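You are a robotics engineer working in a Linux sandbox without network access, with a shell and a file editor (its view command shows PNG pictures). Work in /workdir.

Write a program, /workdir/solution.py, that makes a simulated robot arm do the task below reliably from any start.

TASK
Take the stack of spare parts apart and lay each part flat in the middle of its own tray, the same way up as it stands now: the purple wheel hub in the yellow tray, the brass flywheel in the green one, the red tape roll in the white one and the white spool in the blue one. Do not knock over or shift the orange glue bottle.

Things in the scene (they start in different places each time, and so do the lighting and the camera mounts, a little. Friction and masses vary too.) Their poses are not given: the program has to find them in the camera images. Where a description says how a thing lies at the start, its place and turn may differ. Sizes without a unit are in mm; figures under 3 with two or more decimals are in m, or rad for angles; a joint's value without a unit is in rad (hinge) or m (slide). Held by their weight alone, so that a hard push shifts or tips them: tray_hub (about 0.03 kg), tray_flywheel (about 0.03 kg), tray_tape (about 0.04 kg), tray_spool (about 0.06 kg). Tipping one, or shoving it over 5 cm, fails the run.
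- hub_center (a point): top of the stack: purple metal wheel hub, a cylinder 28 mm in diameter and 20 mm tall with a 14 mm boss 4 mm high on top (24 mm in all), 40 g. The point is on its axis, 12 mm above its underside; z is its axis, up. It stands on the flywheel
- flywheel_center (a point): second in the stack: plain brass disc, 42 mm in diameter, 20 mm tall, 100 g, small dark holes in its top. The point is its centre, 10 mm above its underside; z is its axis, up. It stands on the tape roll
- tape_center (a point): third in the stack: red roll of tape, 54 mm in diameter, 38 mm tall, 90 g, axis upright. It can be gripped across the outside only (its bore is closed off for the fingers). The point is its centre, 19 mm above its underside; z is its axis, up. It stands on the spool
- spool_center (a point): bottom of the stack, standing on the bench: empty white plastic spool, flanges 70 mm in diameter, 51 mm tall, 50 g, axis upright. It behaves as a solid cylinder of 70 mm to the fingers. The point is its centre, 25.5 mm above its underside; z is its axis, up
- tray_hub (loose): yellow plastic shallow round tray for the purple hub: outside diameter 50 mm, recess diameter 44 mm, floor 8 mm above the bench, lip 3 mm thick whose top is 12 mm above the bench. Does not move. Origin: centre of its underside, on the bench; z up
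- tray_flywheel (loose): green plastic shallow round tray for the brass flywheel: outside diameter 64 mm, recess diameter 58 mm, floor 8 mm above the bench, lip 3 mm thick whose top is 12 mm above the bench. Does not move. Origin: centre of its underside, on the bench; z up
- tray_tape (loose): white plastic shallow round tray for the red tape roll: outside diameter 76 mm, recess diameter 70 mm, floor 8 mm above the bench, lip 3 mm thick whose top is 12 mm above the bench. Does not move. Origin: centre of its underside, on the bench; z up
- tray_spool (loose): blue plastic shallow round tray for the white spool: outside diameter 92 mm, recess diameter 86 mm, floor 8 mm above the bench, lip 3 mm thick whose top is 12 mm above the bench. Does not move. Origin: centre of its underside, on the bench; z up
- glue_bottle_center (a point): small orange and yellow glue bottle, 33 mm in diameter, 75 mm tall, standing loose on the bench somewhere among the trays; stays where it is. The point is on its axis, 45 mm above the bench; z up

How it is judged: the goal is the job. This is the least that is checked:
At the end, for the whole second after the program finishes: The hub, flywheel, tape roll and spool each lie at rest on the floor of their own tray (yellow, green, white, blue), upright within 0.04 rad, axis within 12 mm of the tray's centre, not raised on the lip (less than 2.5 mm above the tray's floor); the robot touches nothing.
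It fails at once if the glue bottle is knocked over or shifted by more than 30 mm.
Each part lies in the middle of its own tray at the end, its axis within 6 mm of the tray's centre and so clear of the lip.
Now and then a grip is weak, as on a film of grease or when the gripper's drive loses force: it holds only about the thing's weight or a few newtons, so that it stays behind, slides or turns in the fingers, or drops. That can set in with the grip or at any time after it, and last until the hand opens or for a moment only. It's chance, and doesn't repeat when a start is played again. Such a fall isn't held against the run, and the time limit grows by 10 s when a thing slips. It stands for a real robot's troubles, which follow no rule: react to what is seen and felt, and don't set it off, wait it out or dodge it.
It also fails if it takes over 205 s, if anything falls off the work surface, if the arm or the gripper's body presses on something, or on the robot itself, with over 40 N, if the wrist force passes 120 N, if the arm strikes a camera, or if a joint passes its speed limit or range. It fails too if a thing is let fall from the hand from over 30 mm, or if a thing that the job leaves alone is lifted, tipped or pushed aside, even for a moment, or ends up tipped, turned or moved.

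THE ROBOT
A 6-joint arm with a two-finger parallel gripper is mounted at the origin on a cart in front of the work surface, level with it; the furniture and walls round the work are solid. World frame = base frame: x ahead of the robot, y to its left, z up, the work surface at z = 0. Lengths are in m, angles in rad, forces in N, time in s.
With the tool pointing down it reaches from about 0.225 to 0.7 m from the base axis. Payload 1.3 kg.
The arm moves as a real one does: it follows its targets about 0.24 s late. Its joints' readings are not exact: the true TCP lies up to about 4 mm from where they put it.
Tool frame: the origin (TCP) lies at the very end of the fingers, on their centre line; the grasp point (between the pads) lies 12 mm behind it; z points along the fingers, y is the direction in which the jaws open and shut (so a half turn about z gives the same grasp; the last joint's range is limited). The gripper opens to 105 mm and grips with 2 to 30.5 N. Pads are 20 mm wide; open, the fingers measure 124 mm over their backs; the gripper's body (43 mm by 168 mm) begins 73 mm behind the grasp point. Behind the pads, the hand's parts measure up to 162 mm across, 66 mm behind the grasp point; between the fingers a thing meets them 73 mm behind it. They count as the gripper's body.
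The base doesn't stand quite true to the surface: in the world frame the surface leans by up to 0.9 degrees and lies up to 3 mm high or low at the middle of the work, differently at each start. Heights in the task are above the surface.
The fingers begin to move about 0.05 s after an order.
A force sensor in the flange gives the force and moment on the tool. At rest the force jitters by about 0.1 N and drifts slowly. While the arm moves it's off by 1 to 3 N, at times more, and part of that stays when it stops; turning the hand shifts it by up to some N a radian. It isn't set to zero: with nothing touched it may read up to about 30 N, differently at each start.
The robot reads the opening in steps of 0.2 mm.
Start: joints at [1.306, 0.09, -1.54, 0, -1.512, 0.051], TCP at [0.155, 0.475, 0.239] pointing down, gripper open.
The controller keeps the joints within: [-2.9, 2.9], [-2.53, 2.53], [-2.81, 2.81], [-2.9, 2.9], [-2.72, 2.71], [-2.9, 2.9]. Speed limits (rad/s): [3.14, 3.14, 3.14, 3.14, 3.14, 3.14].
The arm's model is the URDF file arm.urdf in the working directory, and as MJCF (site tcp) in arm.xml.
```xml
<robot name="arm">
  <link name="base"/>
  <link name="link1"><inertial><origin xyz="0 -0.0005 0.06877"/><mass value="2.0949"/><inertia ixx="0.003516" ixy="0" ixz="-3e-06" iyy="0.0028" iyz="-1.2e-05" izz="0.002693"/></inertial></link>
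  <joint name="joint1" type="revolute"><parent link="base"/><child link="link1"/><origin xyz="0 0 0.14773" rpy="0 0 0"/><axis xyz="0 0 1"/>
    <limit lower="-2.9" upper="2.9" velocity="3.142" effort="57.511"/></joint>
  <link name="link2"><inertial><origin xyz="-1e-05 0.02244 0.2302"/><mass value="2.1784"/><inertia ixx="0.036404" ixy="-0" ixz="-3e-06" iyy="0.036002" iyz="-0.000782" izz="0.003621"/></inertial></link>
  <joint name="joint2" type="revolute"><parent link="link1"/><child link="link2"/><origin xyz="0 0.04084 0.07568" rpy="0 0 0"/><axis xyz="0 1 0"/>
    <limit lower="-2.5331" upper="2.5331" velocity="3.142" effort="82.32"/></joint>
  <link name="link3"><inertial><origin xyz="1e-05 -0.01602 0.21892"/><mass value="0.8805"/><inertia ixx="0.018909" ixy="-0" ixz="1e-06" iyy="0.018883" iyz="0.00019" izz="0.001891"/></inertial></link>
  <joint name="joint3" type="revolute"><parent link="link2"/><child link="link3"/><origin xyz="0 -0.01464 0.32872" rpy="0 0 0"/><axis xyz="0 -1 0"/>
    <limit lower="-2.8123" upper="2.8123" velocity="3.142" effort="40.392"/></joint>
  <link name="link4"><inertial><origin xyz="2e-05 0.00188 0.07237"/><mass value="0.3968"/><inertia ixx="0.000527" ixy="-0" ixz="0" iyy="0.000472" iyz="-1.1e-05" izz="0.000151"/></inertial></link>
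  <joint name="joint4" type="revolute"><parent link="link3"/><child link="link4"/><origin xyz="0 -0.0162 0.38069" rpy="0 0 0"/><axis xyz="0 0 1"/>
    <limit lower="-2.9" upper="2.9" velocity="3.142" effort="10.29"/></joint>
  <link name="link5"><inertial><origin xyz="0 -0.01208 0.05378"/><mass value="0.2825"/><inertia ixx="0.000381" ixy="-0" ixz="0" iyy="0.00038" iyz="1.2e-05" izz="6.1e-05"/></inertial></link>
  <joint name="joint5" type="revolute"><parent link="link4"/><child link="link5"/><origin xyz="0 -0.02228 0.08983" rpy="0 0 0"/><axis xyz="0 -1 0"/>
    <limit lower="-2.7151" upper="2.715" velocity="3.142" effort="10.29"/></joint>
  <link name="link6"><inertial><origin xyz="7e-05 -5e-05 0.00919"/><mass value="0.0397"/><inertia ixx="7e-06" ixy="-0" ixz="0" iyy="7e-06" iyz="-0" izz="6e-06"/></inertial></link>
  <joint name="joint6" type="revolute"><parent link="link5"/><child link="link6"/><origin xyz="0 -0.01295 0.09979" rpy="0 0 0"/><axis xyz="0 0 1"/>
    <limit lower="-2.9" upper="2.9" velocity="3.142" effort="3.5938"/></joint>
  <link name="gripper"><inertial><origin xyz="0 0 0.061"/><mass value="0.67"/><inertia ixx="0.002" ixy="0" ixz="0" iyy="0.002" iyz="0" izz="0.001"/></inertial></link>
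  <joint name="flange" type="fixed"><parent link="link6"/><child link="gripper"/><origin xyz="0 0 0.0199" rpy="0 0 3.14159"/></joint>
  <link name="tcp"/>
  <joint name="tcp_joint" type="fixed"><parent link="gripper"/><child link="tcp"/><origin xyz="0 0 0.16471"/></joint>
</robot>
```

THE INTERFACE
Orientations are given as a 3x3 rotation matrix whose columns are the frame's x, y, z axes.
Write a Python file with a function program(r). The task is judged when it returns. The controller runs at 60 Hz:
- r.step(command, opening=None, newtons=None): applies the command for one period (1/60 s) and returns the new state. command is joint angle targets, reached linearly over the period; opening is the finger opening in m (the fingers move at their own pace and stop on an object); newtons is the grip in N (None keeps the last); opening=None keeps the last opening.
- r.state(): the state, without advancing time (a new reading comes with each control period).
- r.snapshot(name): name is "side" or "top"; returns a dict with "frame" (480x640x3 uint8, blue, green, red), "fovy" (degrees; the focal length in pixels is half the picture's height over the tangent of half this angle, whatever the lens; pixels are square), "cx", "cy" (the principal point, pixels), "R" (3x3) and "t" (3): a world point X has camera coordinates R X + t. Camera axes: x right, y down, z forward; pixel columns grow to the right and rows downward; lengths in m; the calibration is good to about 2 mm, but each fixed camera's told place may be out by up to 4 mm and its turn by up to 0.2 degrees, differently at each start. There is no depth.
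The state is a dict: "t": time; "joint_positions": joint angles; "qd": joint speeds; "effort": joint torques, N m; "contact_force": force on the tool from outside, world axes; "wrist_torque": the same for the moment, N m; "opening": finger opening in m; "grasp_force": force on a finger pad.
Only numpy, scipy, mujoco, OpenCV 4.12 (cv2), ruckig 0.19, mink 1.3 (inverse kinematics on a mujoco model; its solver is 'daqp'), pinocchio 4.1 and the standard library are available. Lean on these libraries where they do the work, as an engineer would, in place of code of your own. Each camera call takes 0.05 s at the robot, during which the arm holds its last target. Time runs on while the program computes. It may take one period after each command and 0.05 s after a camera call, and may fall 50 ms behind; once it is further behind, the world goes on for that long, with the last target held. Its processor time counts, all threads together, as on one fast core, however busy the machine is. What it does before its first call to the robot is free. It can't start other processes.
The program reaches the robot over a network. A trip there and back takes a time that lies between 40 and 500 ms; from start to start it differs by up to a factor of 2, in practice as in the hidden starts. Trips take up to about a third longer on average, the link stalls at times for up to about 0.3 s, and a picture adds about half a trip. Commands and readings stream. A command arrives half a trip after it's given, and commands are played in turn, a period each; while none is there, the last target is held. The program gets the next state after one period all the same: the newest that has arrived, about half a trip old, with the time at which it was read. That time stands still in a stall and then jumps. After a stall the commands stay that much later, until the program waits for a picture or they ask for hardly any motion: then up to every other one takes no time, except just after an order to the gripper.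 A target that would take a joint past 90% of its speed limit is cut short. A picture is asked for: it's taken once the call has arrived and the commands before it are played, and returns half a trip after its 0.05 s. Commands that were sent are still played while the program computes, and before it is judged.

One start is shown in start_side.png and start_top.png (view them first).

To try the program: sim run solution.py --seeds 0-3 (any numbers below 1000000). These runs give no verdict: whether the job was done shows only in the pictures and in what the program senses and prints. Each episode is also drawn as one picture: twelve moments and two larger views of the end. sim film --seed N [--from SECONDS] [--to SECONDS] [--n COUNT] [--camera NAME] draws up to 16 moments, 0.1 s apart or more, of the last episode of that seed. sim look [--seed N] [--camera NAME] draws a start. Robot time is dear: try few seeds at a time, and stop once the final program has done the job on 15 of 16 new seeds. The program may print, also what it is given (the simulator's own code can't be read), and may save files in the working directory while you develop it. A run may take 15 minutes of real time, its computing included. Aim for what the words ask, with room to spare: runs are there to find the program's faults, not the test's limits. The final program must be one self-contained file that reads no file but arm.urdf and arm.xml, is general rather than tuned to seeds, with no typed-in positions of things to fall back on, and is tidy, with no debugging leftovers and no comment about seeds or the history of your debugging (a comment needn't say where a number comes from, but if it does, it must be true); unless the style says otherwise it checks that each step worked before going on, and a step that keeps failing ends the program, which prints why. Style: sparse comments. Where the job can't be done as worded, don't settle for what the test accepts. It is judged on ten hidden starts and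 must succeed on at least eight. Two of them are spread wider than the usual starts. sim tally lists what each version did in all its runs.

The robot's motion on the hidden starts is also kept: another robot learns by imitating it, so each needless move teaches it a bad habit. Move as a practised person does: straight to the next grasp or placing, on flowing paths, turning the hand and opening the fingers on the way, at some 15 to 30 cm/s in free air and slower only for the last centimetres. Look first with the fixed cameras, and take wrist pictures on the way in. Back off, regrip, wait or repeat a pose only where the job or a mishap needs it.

View /workdir/start_side.png

View /workdir/start_top.png

```bash
cd /workdir; ls -la; cat arm.xml; sim --help; nproc; python -V
```

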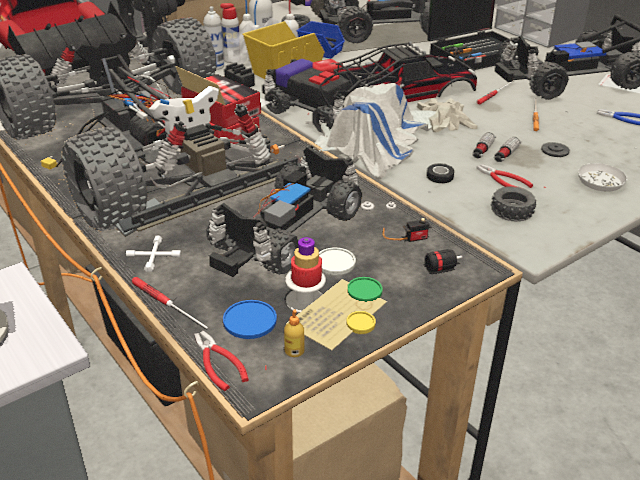

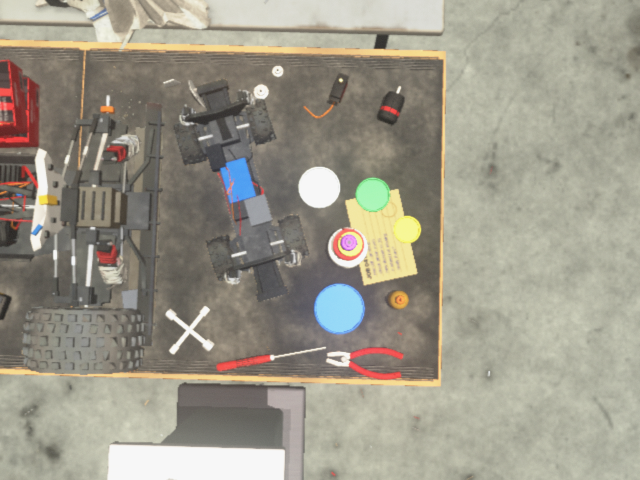

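```text
total 1020
drwxr-xr-x  3 agent agent   4096 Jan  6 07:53 .
drwxr-xr-x 23 root  root    4096 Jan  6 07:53 ..
-rw-r--r--  1 agent agent   3019 Jan  1  1970 arm.urdf
-rw-r--r--  1 agent agent   2062 Jan  1  1970 arm.xml
drwxr-xr-x  2 agent agent   4096 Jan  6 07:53 pics
-rw-r--r--  1 agent agent 599774 Jan  1  1970 start_side.png
-rw-r--r--  1 agent agent 419348 Jan  1  1970 start_top.png
<mujoco model="arm">
  <compiler angle="radian" eulerseq="XYZ"/>
  <worldbody>
    <body name="link1" pos="0 0 0.14773" euler="0 0 0">
      <joint name="joint1" axis="0 0 1" range="-2.9 2.9" armature="0.947"/>
      <inertial pos="0 -0.0005 0.06877" mass="2.0949" fullinertia="0.003516 0.0028 0.002693 0 -3e-06 -1.2e-05"/>
      <body name="link2" pos="0 0.04084 0.07568" euler="0 0 0">
        <joint name="joint2" axis="0 1 0" range="-2.5331 2.5331" armature="1.65"/>
        <inertial pos="-1e-05 0.02244 0.2302" mass="2.1784" fullinertia="0.036404 0.036002 0.003621 -0 -3e-06 -0.000782"/>
        <body name="link3" pos="0 -0.01464 0.32872" euler="0 0 0">
          <joint name="joint3" axis="0 -1 0" range="-2.8123 2.8123" armature="0.633"/>
          <inertial pos="1e-05 -0.01602 0.21892" mass="0.8805" fullinertia="0.018909 0.018883 0.001891 -0 1e-06 0.00019"/>
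          <body name="link4" pos="0 -0.0162 0.38069" euler="0 0 0">
            <joint name="joint4" axis="0 0 1" range="-2.9 2.9" armature="0.0417"/>
            <inertial pos="2e-05 0.00188 0.07237" mass="0.3968" fullinertia="0.000527 0.000472 0.000151 -0 0 -1.1e-05"/>
            <body name="link5" pos="0 -0.02228 0.08983" euler="0 0 0">
              <joint name="joint5" axis="0 -1 0" range="-2.7151 2.715" armature="0.0394"/>
              <inertial pos="0 -0.01208 0.05378" mass="0.2825" fullinertia="0.000381 0.00038 6.1e-05 -0 0 1.2e-05"/>
              <body name="link6" pos="0 -0.01295 0.09979" euler="0 0 0">
                <joint name="joint6" axis="0 0 1" range="-2.9 2.9" armature="0.00648"/>
                <inertial pos="7e-05 -5e-05 0.00919" mass="0.0397" fullinertia="7e-06 7e-06 6e-06 -0 0 -0"/>
                <body name="gripper" pos="0 0 0.0199" euler="0 0 3.14159">
                  <inertial pos="0 0 0.061" mass="0.67" diaginertia="0.002 0.002 0.001"/>
                  <site name="tcp" pos="0 0 0.16471"/>
                </body>
              </body>
            </body>
          </body>
        </body>
      </body>
    </body>
  </worldbody>
</mujoco>usage: sim [-h] {run,look,film,tally} ...

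positional arguments:
  {run,look,film,tally}

options:
  -h, --help            show this help message and exit
4
Python 3.13.15
```

```bash
cd /workdir; for c in run look film tally; do sim $c --help; done; for s in 1 2 3 4 5 6; do sim look --seed $s; done; ls pics
```

```text
usage: sim run [-h] [--seeds SEEDS] [--film] program

positional arguments:
  program

options:
  -h, --help     show this help message and exit
  --seeds SEEDS
  --film
usage: sim look [-h] [--seed SEED] [--camera CAMERA]

options:
  -h, --help       show this help message and exit
  --seed SEED
  --camera CAMERA
usage: sim film [-h] [--seed SEED] [--from START] [--to STOP] [--n N]
                [--camera CAMERA]

options:
  -h, --help       show this help message and exit
  --seed SEED
  --from START
  --to STOP
  --n N
  --camera CAMERA
usage: sim tally [-h] [program]

positional arguments:
  program

options:
  -h, --help  show this help message and exit
picture: /workdir/pics/look_1.png
picture: /workdir/pics/look_2.png
picture: /workdir/pics/look_3.png
picture: /workdir/pics/look_4.png
picture: /workdir/pics/look_5.png
picture: /workdir/pics/look_6.png
look_1.png
look_2.png
look_3.png
look_4.png
look_5.png
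look_6.png
```

View /workdir/pics/look_1.png

```bash
cd /workdir; python -c "
import cv2
for i in range(1,7): print(cv2.imread(f'pics/look_{i}.png').shape)"; sim look --seed 1 --camera top;sim look --seed 1 --camera xx; ls pics
```

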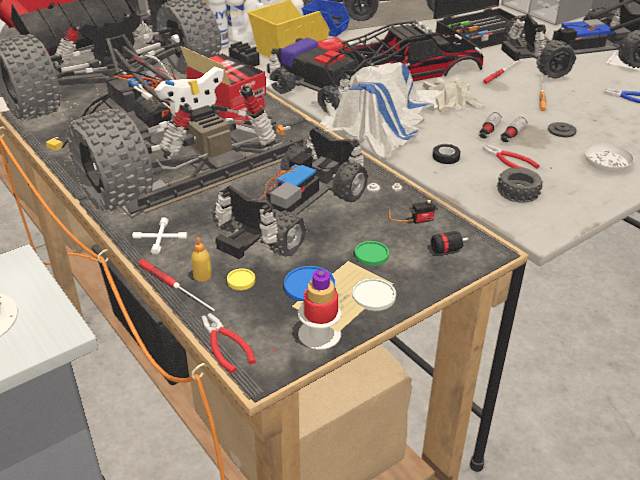

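```text
(480, 640, 3)
(480, 640, 3)
(480, 640, 3)
(480, 640, 3)
(480, 640, 3)
(480, 640, 3)
picture: /workdir/pics/look_7.png
look_1.png
look_2.png
look_3.png
look_4.png
look_5.png
look_6.png
look_7.png
refused: cameras: side, top
```

```bash
cd /workdir; mkdir -p data; cat > probe.py <<'E'
import pickle, time, numpy as np
def program(r):
    s=r.state()
    d={n:r.snapshot(n) for n in ("top","side")}
    d['top2']=r.snapshot('top')
    d['s']=s
    name=f"data/snap_{time.time_ns()}.pkl"
    pickle.dump(d,open(name,'wb'))
    print(name,s,r.state()['t'])
    for n in ("top","side"):
        c=d[n]; print(n,c['fovy'],c['cx'],c['cy'],-np.array(c['R']).T@c['t'],np.array(c['R'])[2], c.keys())
E
time sim run probe.py --seeds 0-11
```

```text
seed 0: ran (2.61 s)
  peaks (forces smoothed over 0.04 s; joint_speed as a share of its limit): {'wrist_N': 0.02, 'joint_speed': 0.0}
  printed:
    data/snap_1799222138642017048.pkl {'t': 0.0, 'joint_positions': array([ 1.30549889e+00,  9.09425770e-02, -1.54187045e+00,  1.20014345e-04,
           -1.51149239e+00,  5.04937356e-02]), 'qd': array([ 0.00155386, -0.00102146, -0.0032301 , -0.00182112, -0.00278668,
           -0.00063048]), 'effort': array([-9.27923995e-03, -1.18539146e+01,  8.21750636e+00, -3.48073562e-01,
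           -2.79548912e-02,  3.16823974e-03]), 'contact_force': array([  7.98396905,  15.50303171, -25.97764619]), 'wrist_torque': array([ 0.40079978, -0.48174871, -0.16367888]), 'grasp_force': 0.0, 'opening': 0.10515200000000001} 1.1583
    top 34.816036133185065 318.16356513138743 236.73057867784888 [ 0.45534152 -0.1941635   1.41062458] [ 0.07070089  0.00684123 -0.9974741 ] dict_keys(['frame', 'fovy', 'cx', 'cy', 'R', 't'])
    side 35.89701047863458 301.84553325560387 230.70851970160362 [-0.10565648 -1.09265312  0.83626591] [ 0.48613996  0.67031365 -0.56066705] dict_keys(['frame', 'fovy', 'cx', 'cy', 'R', 't'])
seed 1: ran (2.75 s)
  peaks (forces smoothed over 0.04 s; joint_speed as a share of its limit): {'wrist_N': 0.02, 'joint_speed': 0.0}
  printed:
    data/snap_1799222135466409121.pkl {'t': 0.0, 'joint_positions': array([ 1.30550979e+00,  9.09453375e-02, -1.54188052e+00,  1.21433710e-04,
           -1.51149634e+00,  5.05013359e-02]), 'qd': array([-0.00061684,  0.00095629, -0.00213204, -0.00028939,  0.00483661,
            0.00330551]), 'effort': array([-1.09687600e-01, -9.19696859e+00,  8.24356327e+00, -3.59637280e-01,
           -3.17405380e-03,  7.33933995e-03]), 'contact_force': array([  2.35226625, -14.66695249,  -6.69565094]), 'wrist_torque': array([-0.16302229,  0.05512796, -0.16903653]), 'grasp_force': 0.0, 'opening': 0.10515200000000001} 1.2917
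    top 34.816036133185065 318.16356513138743 236.73057867784888 [ 0.47467975 -0.19267775  1.40569753] [ 0.03379886 -0.00872056 -0.99939061] dict_keys(['frame', 'fovy', 'cx', 'cy', 'R', 't'])
    side 35.89701047863458 301.84553325560387 230.70851970160362 [-0.07755955 -1.07972792  0.87211458] [ 0.46360248  0.65240423 -0.59953437] dict_keys(['frame', 'fovy', 'cx', 'cy', 'R', 't'])
seed 2: ran (2.48 s)
  peaks (forces smoothed over 0.04 s; joint_speed as a share of its limit): {'wrist_N': 0.02, 'joint_speed': 0.0}
  printed:
    data/snap_1799222136343429016.pkl {'t': 0.0, 'joint_positions': array([ 1.30550381e+00,  9.09462946e-02, -1.54187124e+00,  1.18482572e-04,
           -1.51149342e+00,  5.05035875e-02]), 'qd': array([-0.00124034, -0.00159624,  0.0025679 ,  0.00132186,  0.00313607,
           -0.00336083]), 'effort': array([ 1.46635889e-02, -1.19035298e+01,  8.21185185e+00, -3.45118584e-01,
           -2.93698701e-02, -5.60869592e-03]), 'contact_force': array([ -0.59552955,  -5.68154968, -22.26336391]), 'wrist_torque': array([ 0.18141735,  0.30826396, -0.08263578]), 'grasp_force': 0.0, 'opening': 0.10515200000000001} 1.0583
    top 34.816036133185065 318.16356513138743 236.73057867784888 [ 0.43796616 -0.21529452  1.43063315] [ 0.06999213  0.01272236 -0.99746641] dict_keys(['frame', 'fovy', 'cx', 'cy', 'R', 't'])
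    side 35.89701047863458 301.84553325560387 230.70851970160362 [-0.08607245 -1.09559983  0.84701184] [ 0.47720089  0.68298495 -0.55300169] dict_keys(['frame', 'fovy', 'cx', 'cy', 'R', 't'])
seed 3: ran (2.23 s)
  peaks (forces smoothed over 0.04 s; joint_speed as a share of its limit): {'wrist_N': 0.02, 'joint_speed': 0.0}
  printed:
    data/snap_1799222136178092437.pkl {'t': 0.0, 'joint_positions': array([ 1.30549162e+00,  9.09447620e-02, -1.54187507e+00,  1.12085812e-04,
           -1.51148755e+00,  5.04998770e-02]), 'qd': array([-0.00165295,  0.00175289,  0.00063803,  0.0020962 , -0.00111705,
           -0.00183812]), 'effort': array([ 1.30719864e-01, -1.18826595e+01,  8.21454281e+00, -3.18425830e-01,
           -2.21011746e-02, -1.11201772e-03]), 'contact_force': array([ 7.28330161, -0.08923166,  0.56308008]), 'wrist_torque': array([-0.0019841 , -0.09534135, -0.04757241]), 'grasp_force': 0.0, 'opening': 0.10515200000000001} 0.825
    top 34.816036133185065 318.16356513138743 236.73057867784888 [ 0.43600621 -0.20710523  1.42315247] [ 0.06894894  0.00791171 -0.99758882] dict_keys(['frame', 'fovy', 'cx', 'cy', 'R', 't'])
    side 35.89701047863458 301.84553325560387 230.70851970160362 [-0.11881949 -1.09373196  0.83896214] [ 0.49002002  0.66736699 -0.56080449] dict_keys(['frame', 'fovy', 'cx', 'cy', 'R', 't'])
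seed 4: ran (2.27 s)
  peaks (forces smoothed over 0.04 s; joint_speed as a share of its limit): {'wrist_N': 0.02, 'joint_speed': 0.0}
  printed:
    data/snap_1799222141805024375.pkl {'t': 0.0, 'joint_positions': array([ 1.30550736e+00,  9.09402705e-02, -1.54187783e+00,  1.24228814e-04,
           -1.51149573e+00,  5.04995345e-02]), 'qd': array([-0.00032351,  0.00084988, -0.00036392, -0.00180243, -0.00218555,
            0.00074115]), 'effort': array([-7.77517293e-02, -1.17253661e+01,  8.23826941e+00, -3.52509812e-01,
           -1.70454195e-02, -4.24868082e-03]), 'contact_force': array([-18.05851367,  -1.45584547,  -5.49377479]), 'wrist_torque': array([ 0.01928752,  0.56457007, -0.20325148]), 'grasp_force': 0.0, 'opening': 0.10515200000000001} 0.8917
    top 34.816036133185065 318.16356513138743 236.73057867784888 [ 0.47137507 -0.19161999  1.40601576] [ 0.06422742 -0.01145589 -0.99786953] dict_keys(['frame', 'fovy', 'cx', 'cy', 'R', 't'])
    side 35.89701047863458 301.84553325560387 230.70851970160362 [-0.09156192 -1.07617937  0.87519344] [ 0.48623012  0.65386212 -0.57969354] dict_keys(['frame', 'fovy', 'cx', 'cy', 'R', 't'])
seed 5: ran (2.87 s)
  peaks (forces smoothed over 0.04 s; joint_speed as a share of its limit): {'wrist_N': 0.02, 'joint_speed': 0.0}
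  printed:
    data/snap_1799222144610681099.pkl {'t': 0.0, 'joint_positions': array([ 1.30550333e+00,  9.09508077e-02, -1.53981671e+00,  1.15811688e-04,
           -1.51148956e+00,  5.04958651e-02]), 'qd': array([ 0.00088294,  0.00397151, -0.00110189, -0.00395395,  0.00084591,
           -0.00031737]), 'effort': array([-1.64395322e-02, -9.39236541e+00,  1.01265434e+01, -3.43000831e-01,
           -3.79316750e-02,  3.68981561e-03]), 'contact_force': array([  3.61326059, -18.25855554,  -3.54636494]), 'wrist_torque': array([-1.08157864, -0.36184607,  0.75474701]), 'grasp_force': 0.0, 'opening': 0.10515200000000001} 1.4083
    top 34.816036133185065 318.16356513138743 236.73057867784888 [ 0.43319685 -0.21323796  1.43094351] [ 0.07835361  0.00903076 -0.99688473] dict_keys(['frame', 'fovy', 'cx', 'cy', 'R', 't'])
    side 35.89701047863458 301.84553325560387 230.70851970160362 [-0.07605897 -1.10129558  0.83632101] [ 0.4574373   0.6911207  -0.55955633] dict_keys(['frame', 'fovy', 'cx', 'cy', 'R', 't'])
seed 6: ran (2.73 s)
  peaks (forces smoothed over 0.04 s; joint_speed as a share of its limit): {'wrist_N': 0.02, 'joint_speed': 0.0}
  printed:
    data/snap_1799222144826521489.pkl {'t': 0.0, 'joint_positions': array([ 1.30550565e+00,  9.09434931e-02, -1.54187903e+00,  1.22077145e-04,
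           -1.51149906e+00,  5.05029427e-02]), 'qd': array([-0.00183299,  0.00317173,  0.00023887, -0.00203846,  0.00017896,
            0.00068828]), 'effort': array([-1.04559367e-01, -9.24838530e+00,  8.23234053e+00, -3.49316385e-01,
           -7.17677837e-03,  3.55738361e-03]), 'contact_force': array([-8.15773413, 20.5805665 ,  2.30404076]), 'wrist_torque': array([0.53101446, 0.18716936, 0.16585498]), 'grasp_force': 0.0, 'opening': 0.10515200000000001} 1.275
    top 34.816036133185065 318.16356513138743 236.73057867784888 [ 0.45678236 -0.21774966  1.43462169] [ 0.0542292   0.00812632 -0.99849545] dict_keys(['frame', 'fovy', 'cx', 'cy', 'R', 't'])
    side 35.89701047863458 301.84553325560387 230.70851970160362 [-0.09292802 -1.09484128  0.87036149] [ 0.46754022  0.67218796 -0.57408142] dict_keys(['frame', 'fovy', 'cx', 'cy', 'R', 't'])
seed 7: ran (2.64 s)
  peaks (forces smoothed over 0.04 s; joint_speed as a share of its limit): {'wrist_N': 0.02, 'joint_speed': 0.0}
  printed:
    data/snap_1799222148465388344.pkl {'t': 0.0, 'joint_positions': array([ 1.30549494e+00,  9.09498343e-02, -1.53981752e+00,  1.11117064e-04,
           -1.51149005e+00,  5.04969149e-02]), 'qd': array([-0.00131265,  0.00017172,  0.00118194,  0.00027515,  0.00213511,
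           -0.00153566]), 'effort': array([ 5.23634902e-02, -1.19432096e+01,  1.01269504e+01, -3.22170136e-01,
           -3.79629418e-02, -1.08731003e-02]), 'contact_force': array([  4.3154268 , -14.46342765,   1.62033072]), 'wrist_torque': array([-0.30880258, -0.09331256,  0.01674821]), 'grasp_force': 0.0, 'opening': 0.10515200000000001} 1.2167
    top 34.816036133185065 318.16356513138743 236.73057867784888 [ 0.44919597 -0.20092245  1.40203861] [ 0.05783743 -0.01522855 -0.99820986] dict_keys(['frame', 'fovy', 'cx', 'cy', 'R', 't'])
    side 35.89701047863458 301.84553325560387 230.70851970160362 [-0.10940028 -1.11584512  0.81966736] [ 0.48446992  0.68680886 -0.54183252] dict_keys(['frame', 'fovy', 'cx', 'cy', 'R', 't'])
seed 8: ran (2.69 s)
  peaks (forces smoothed over 0.04 s; joint_speed as a share of its limit): {'wrist_N': 0.02, 'joint_speed': 0.0}
  printed:
    data/snap_1799222150534751064.pkl {'t': 0.0, 'joint_positions': array([ 1.30550436e+00,  9.09397599e-02, -1.54188308e+00,  1.22459692e-04,
           -1.51149308e+00,  5.05040542e-02]), 'qd': array([-1.27554307e-03,  9.94862387e-04,  8.86162432e-04, -3.79736684e-05,
           -2.81538539e-04,  6.70211020e-04]), 'effort': array([-4.71618848e-02, -1.17618657e+01,  8.22287892e+00, -3.33769536e-01,
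           -2.10733208e-02, -2.73401963e-03]), 'contact_force': array([-0.28139134,  0.84072122, 13.02786137]), 'wrist_torque': array([-0.14043205,  0.18518446, -0.01361408]), 'grasp_force': 0.0, 'opening': 0.10515200000000001} 1.2583
    top 34.816036133185065 318.16356513138743 236.73057867784888 [ 0.43913391 -0.18560643  1.42199602] [ 0.07716626 -0.01546928 -0.99689822] dict_keys(['frame', 'fovy', 'cx', 'cy', 'R', 't'])
    side 35.89701047863458 301.84553325560387 230.70851970160362 [-0.07233583 -1.07536271  0.86047235] [ 0.47498403  0.65516838 -0.58749006] dict_keys(['frame', 'fovy', 'cx', 'cy', 'R', 't'])
seed 9: ran (2.23 s)
  peaks (forces smoothed over 0.04 s; joint_speed as a share of its limit): {'wrist_N': 0.02, 'joint_speed': 0.0}
  printed:
    data/snap_1799222152349143098.pkl {'t': 0.0, 'joint_positions': array([ 1.30551101e+00,  9.09354421e-02, -1.54187541e+00,  1.27767087e-04,
           -1.51150160e+00,  5.05014696e-02]), 'qd': array([-2.22719918e-03, -1.31045387e-03, -6.34878516e-04,  2.87955900e-05,
            1.00333240e-04, -1.20219349e-03]), 'effort': array([-9.04124097e-02, -1.16881455e+01,  8.24562467e+00, -3.60317408e-01,
           -1.22919984e-02,  1.03199699e-02]), 'contact_force': array([ -8.07722164,  -5.40791464, -11.58193686]), 'wrist_torque': array([ 0.14942244, -0.25227988,  0.01035166]), 'grasp_force': 0.0, 'opening': 0.10515200000000001} 0.8417
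    top 34.816036133185065 318.16356513138743 236.73057867784888 [ 0.44353131 -0.19304478  1.42806522] [ 0.07145692  0.00848466 -0.9974076 ] dict_keys(['frame', 'fovy', 'cx', 'cy', 'R', 't'])
    side 35.89701047863458 301.84553325560387 230.70851970160362 [-0.07812095 -1.10144692  0.85877447] [ 0.46557182  0.67685505 -0.57018429] dict_keys(['frame', 'fovy', 'cx', 'cy', 'R', 't'])
seed 10: ran (2.33 s)
  peaks (forces smoothed over 0.04 s; joint_speed as a share of its limit): {'wrist_N': 0.02, 'joint_speed': 0.0}
  printed:
    data/snap_1799222153462086022.pkl {'t': 0.0, 'joint_positions': array([ 1.30550881e+00,  9.09461417e-02, -1.54187631e+00,  1.25645985e-04,
           -1.51149226e+00,  5.04976491e-02]), 'qd': array([ 0.00131192,  0.00071434,  0.003161  , -0.00108243, -0.00073571,
            0.0004366 ]), 'effort': array([-1.05009238e-01, -1.18188947e+01,  8.21863061e+00, -3.49994861e-01,
           -1.02249259e-02,  3.68469794e-04]), 'contact_force': array([ 5.13178722, 26.79343207, 15.61439421]), 'wrist_torque': array([-1.03015703, -0.17848316,  0.65148052]), 'grasp_force': 0.0, 'opening': 0.10515200000000001} 0.9083
    top 34.816036133185065 318.16356513138743 236.73057867784888 [ 0.45990129 -0.20548832  1.43729742] [ 0.05401106 -0.00970175 -0.99849321] dict_keys(['frame', 'fovy', 'cx', 'cy', 'R', 't'])
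    side 35.89701047863458 301.84553325560387 230.70851970160362 [-0.08252957 -1.07189778  0.84232453] [ 0.47029926  0.67640063 -0.56683401] dict_keys(['frame', 'fovy', 'cx', 'cy', 'R', 't'])
seed 11: ran (2.21 s)
  peaks (forces smoothed over 0.04 s; joint_speed as a share of its limit): {'wrist_N': 0.02, 'joint_speed': 0.0}
  printed:
    data/snap_1799222155171537933.pkl {'t': 0.0, 'joint_positions': array([ 1.30549939e+00,  9.09470692e-02, -1.53982051e+00,  1.08247885e-04,
           -1.51149559e+00,  5.05037752e-02]), 'qd': array([ 0.00146863, -0.00088179, -0.00202433, -0.00310396, -0.00128503,
           -0.00079166]), 'effort': array([ 5.70606079e-02, -9.22677141e+00,  1.01543022e+01, -3.19134557e-01,
           -6.33700376e-03, -1.65428505e-02]), 'contact_force': array([-12.07687305,   7.6778144 ,  -9.18352278]), 'wrist_torque': array([-0.12607499, -0.04957432,  0.12831762]), 'grasp_force': 0.0, 'opening': 0.10515200000000001} 0.8083
    top 34.816036133185065 318.16356513138743 236.73057867784888 [ 0.4266317  -0.18933736  1.39867877] [ 0.0951976  -0.003985   -0.99545042] dict_keys(['frame', 'fovy', 'cx', 'cy', 'R', 't'])
    side 35.89701047863458 301.84553325560387 230.70851970160362 [-0.10623146 -1.08399944  0.84161613] [ 0.4826745   0.6802077  -0.55167274] dict_keys(['frame', 'fovy', 'cx', 'cy', 'R', 't'])
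12 run

real	0m35.916s
user	0m0.036s
sys	0m0.080s
```

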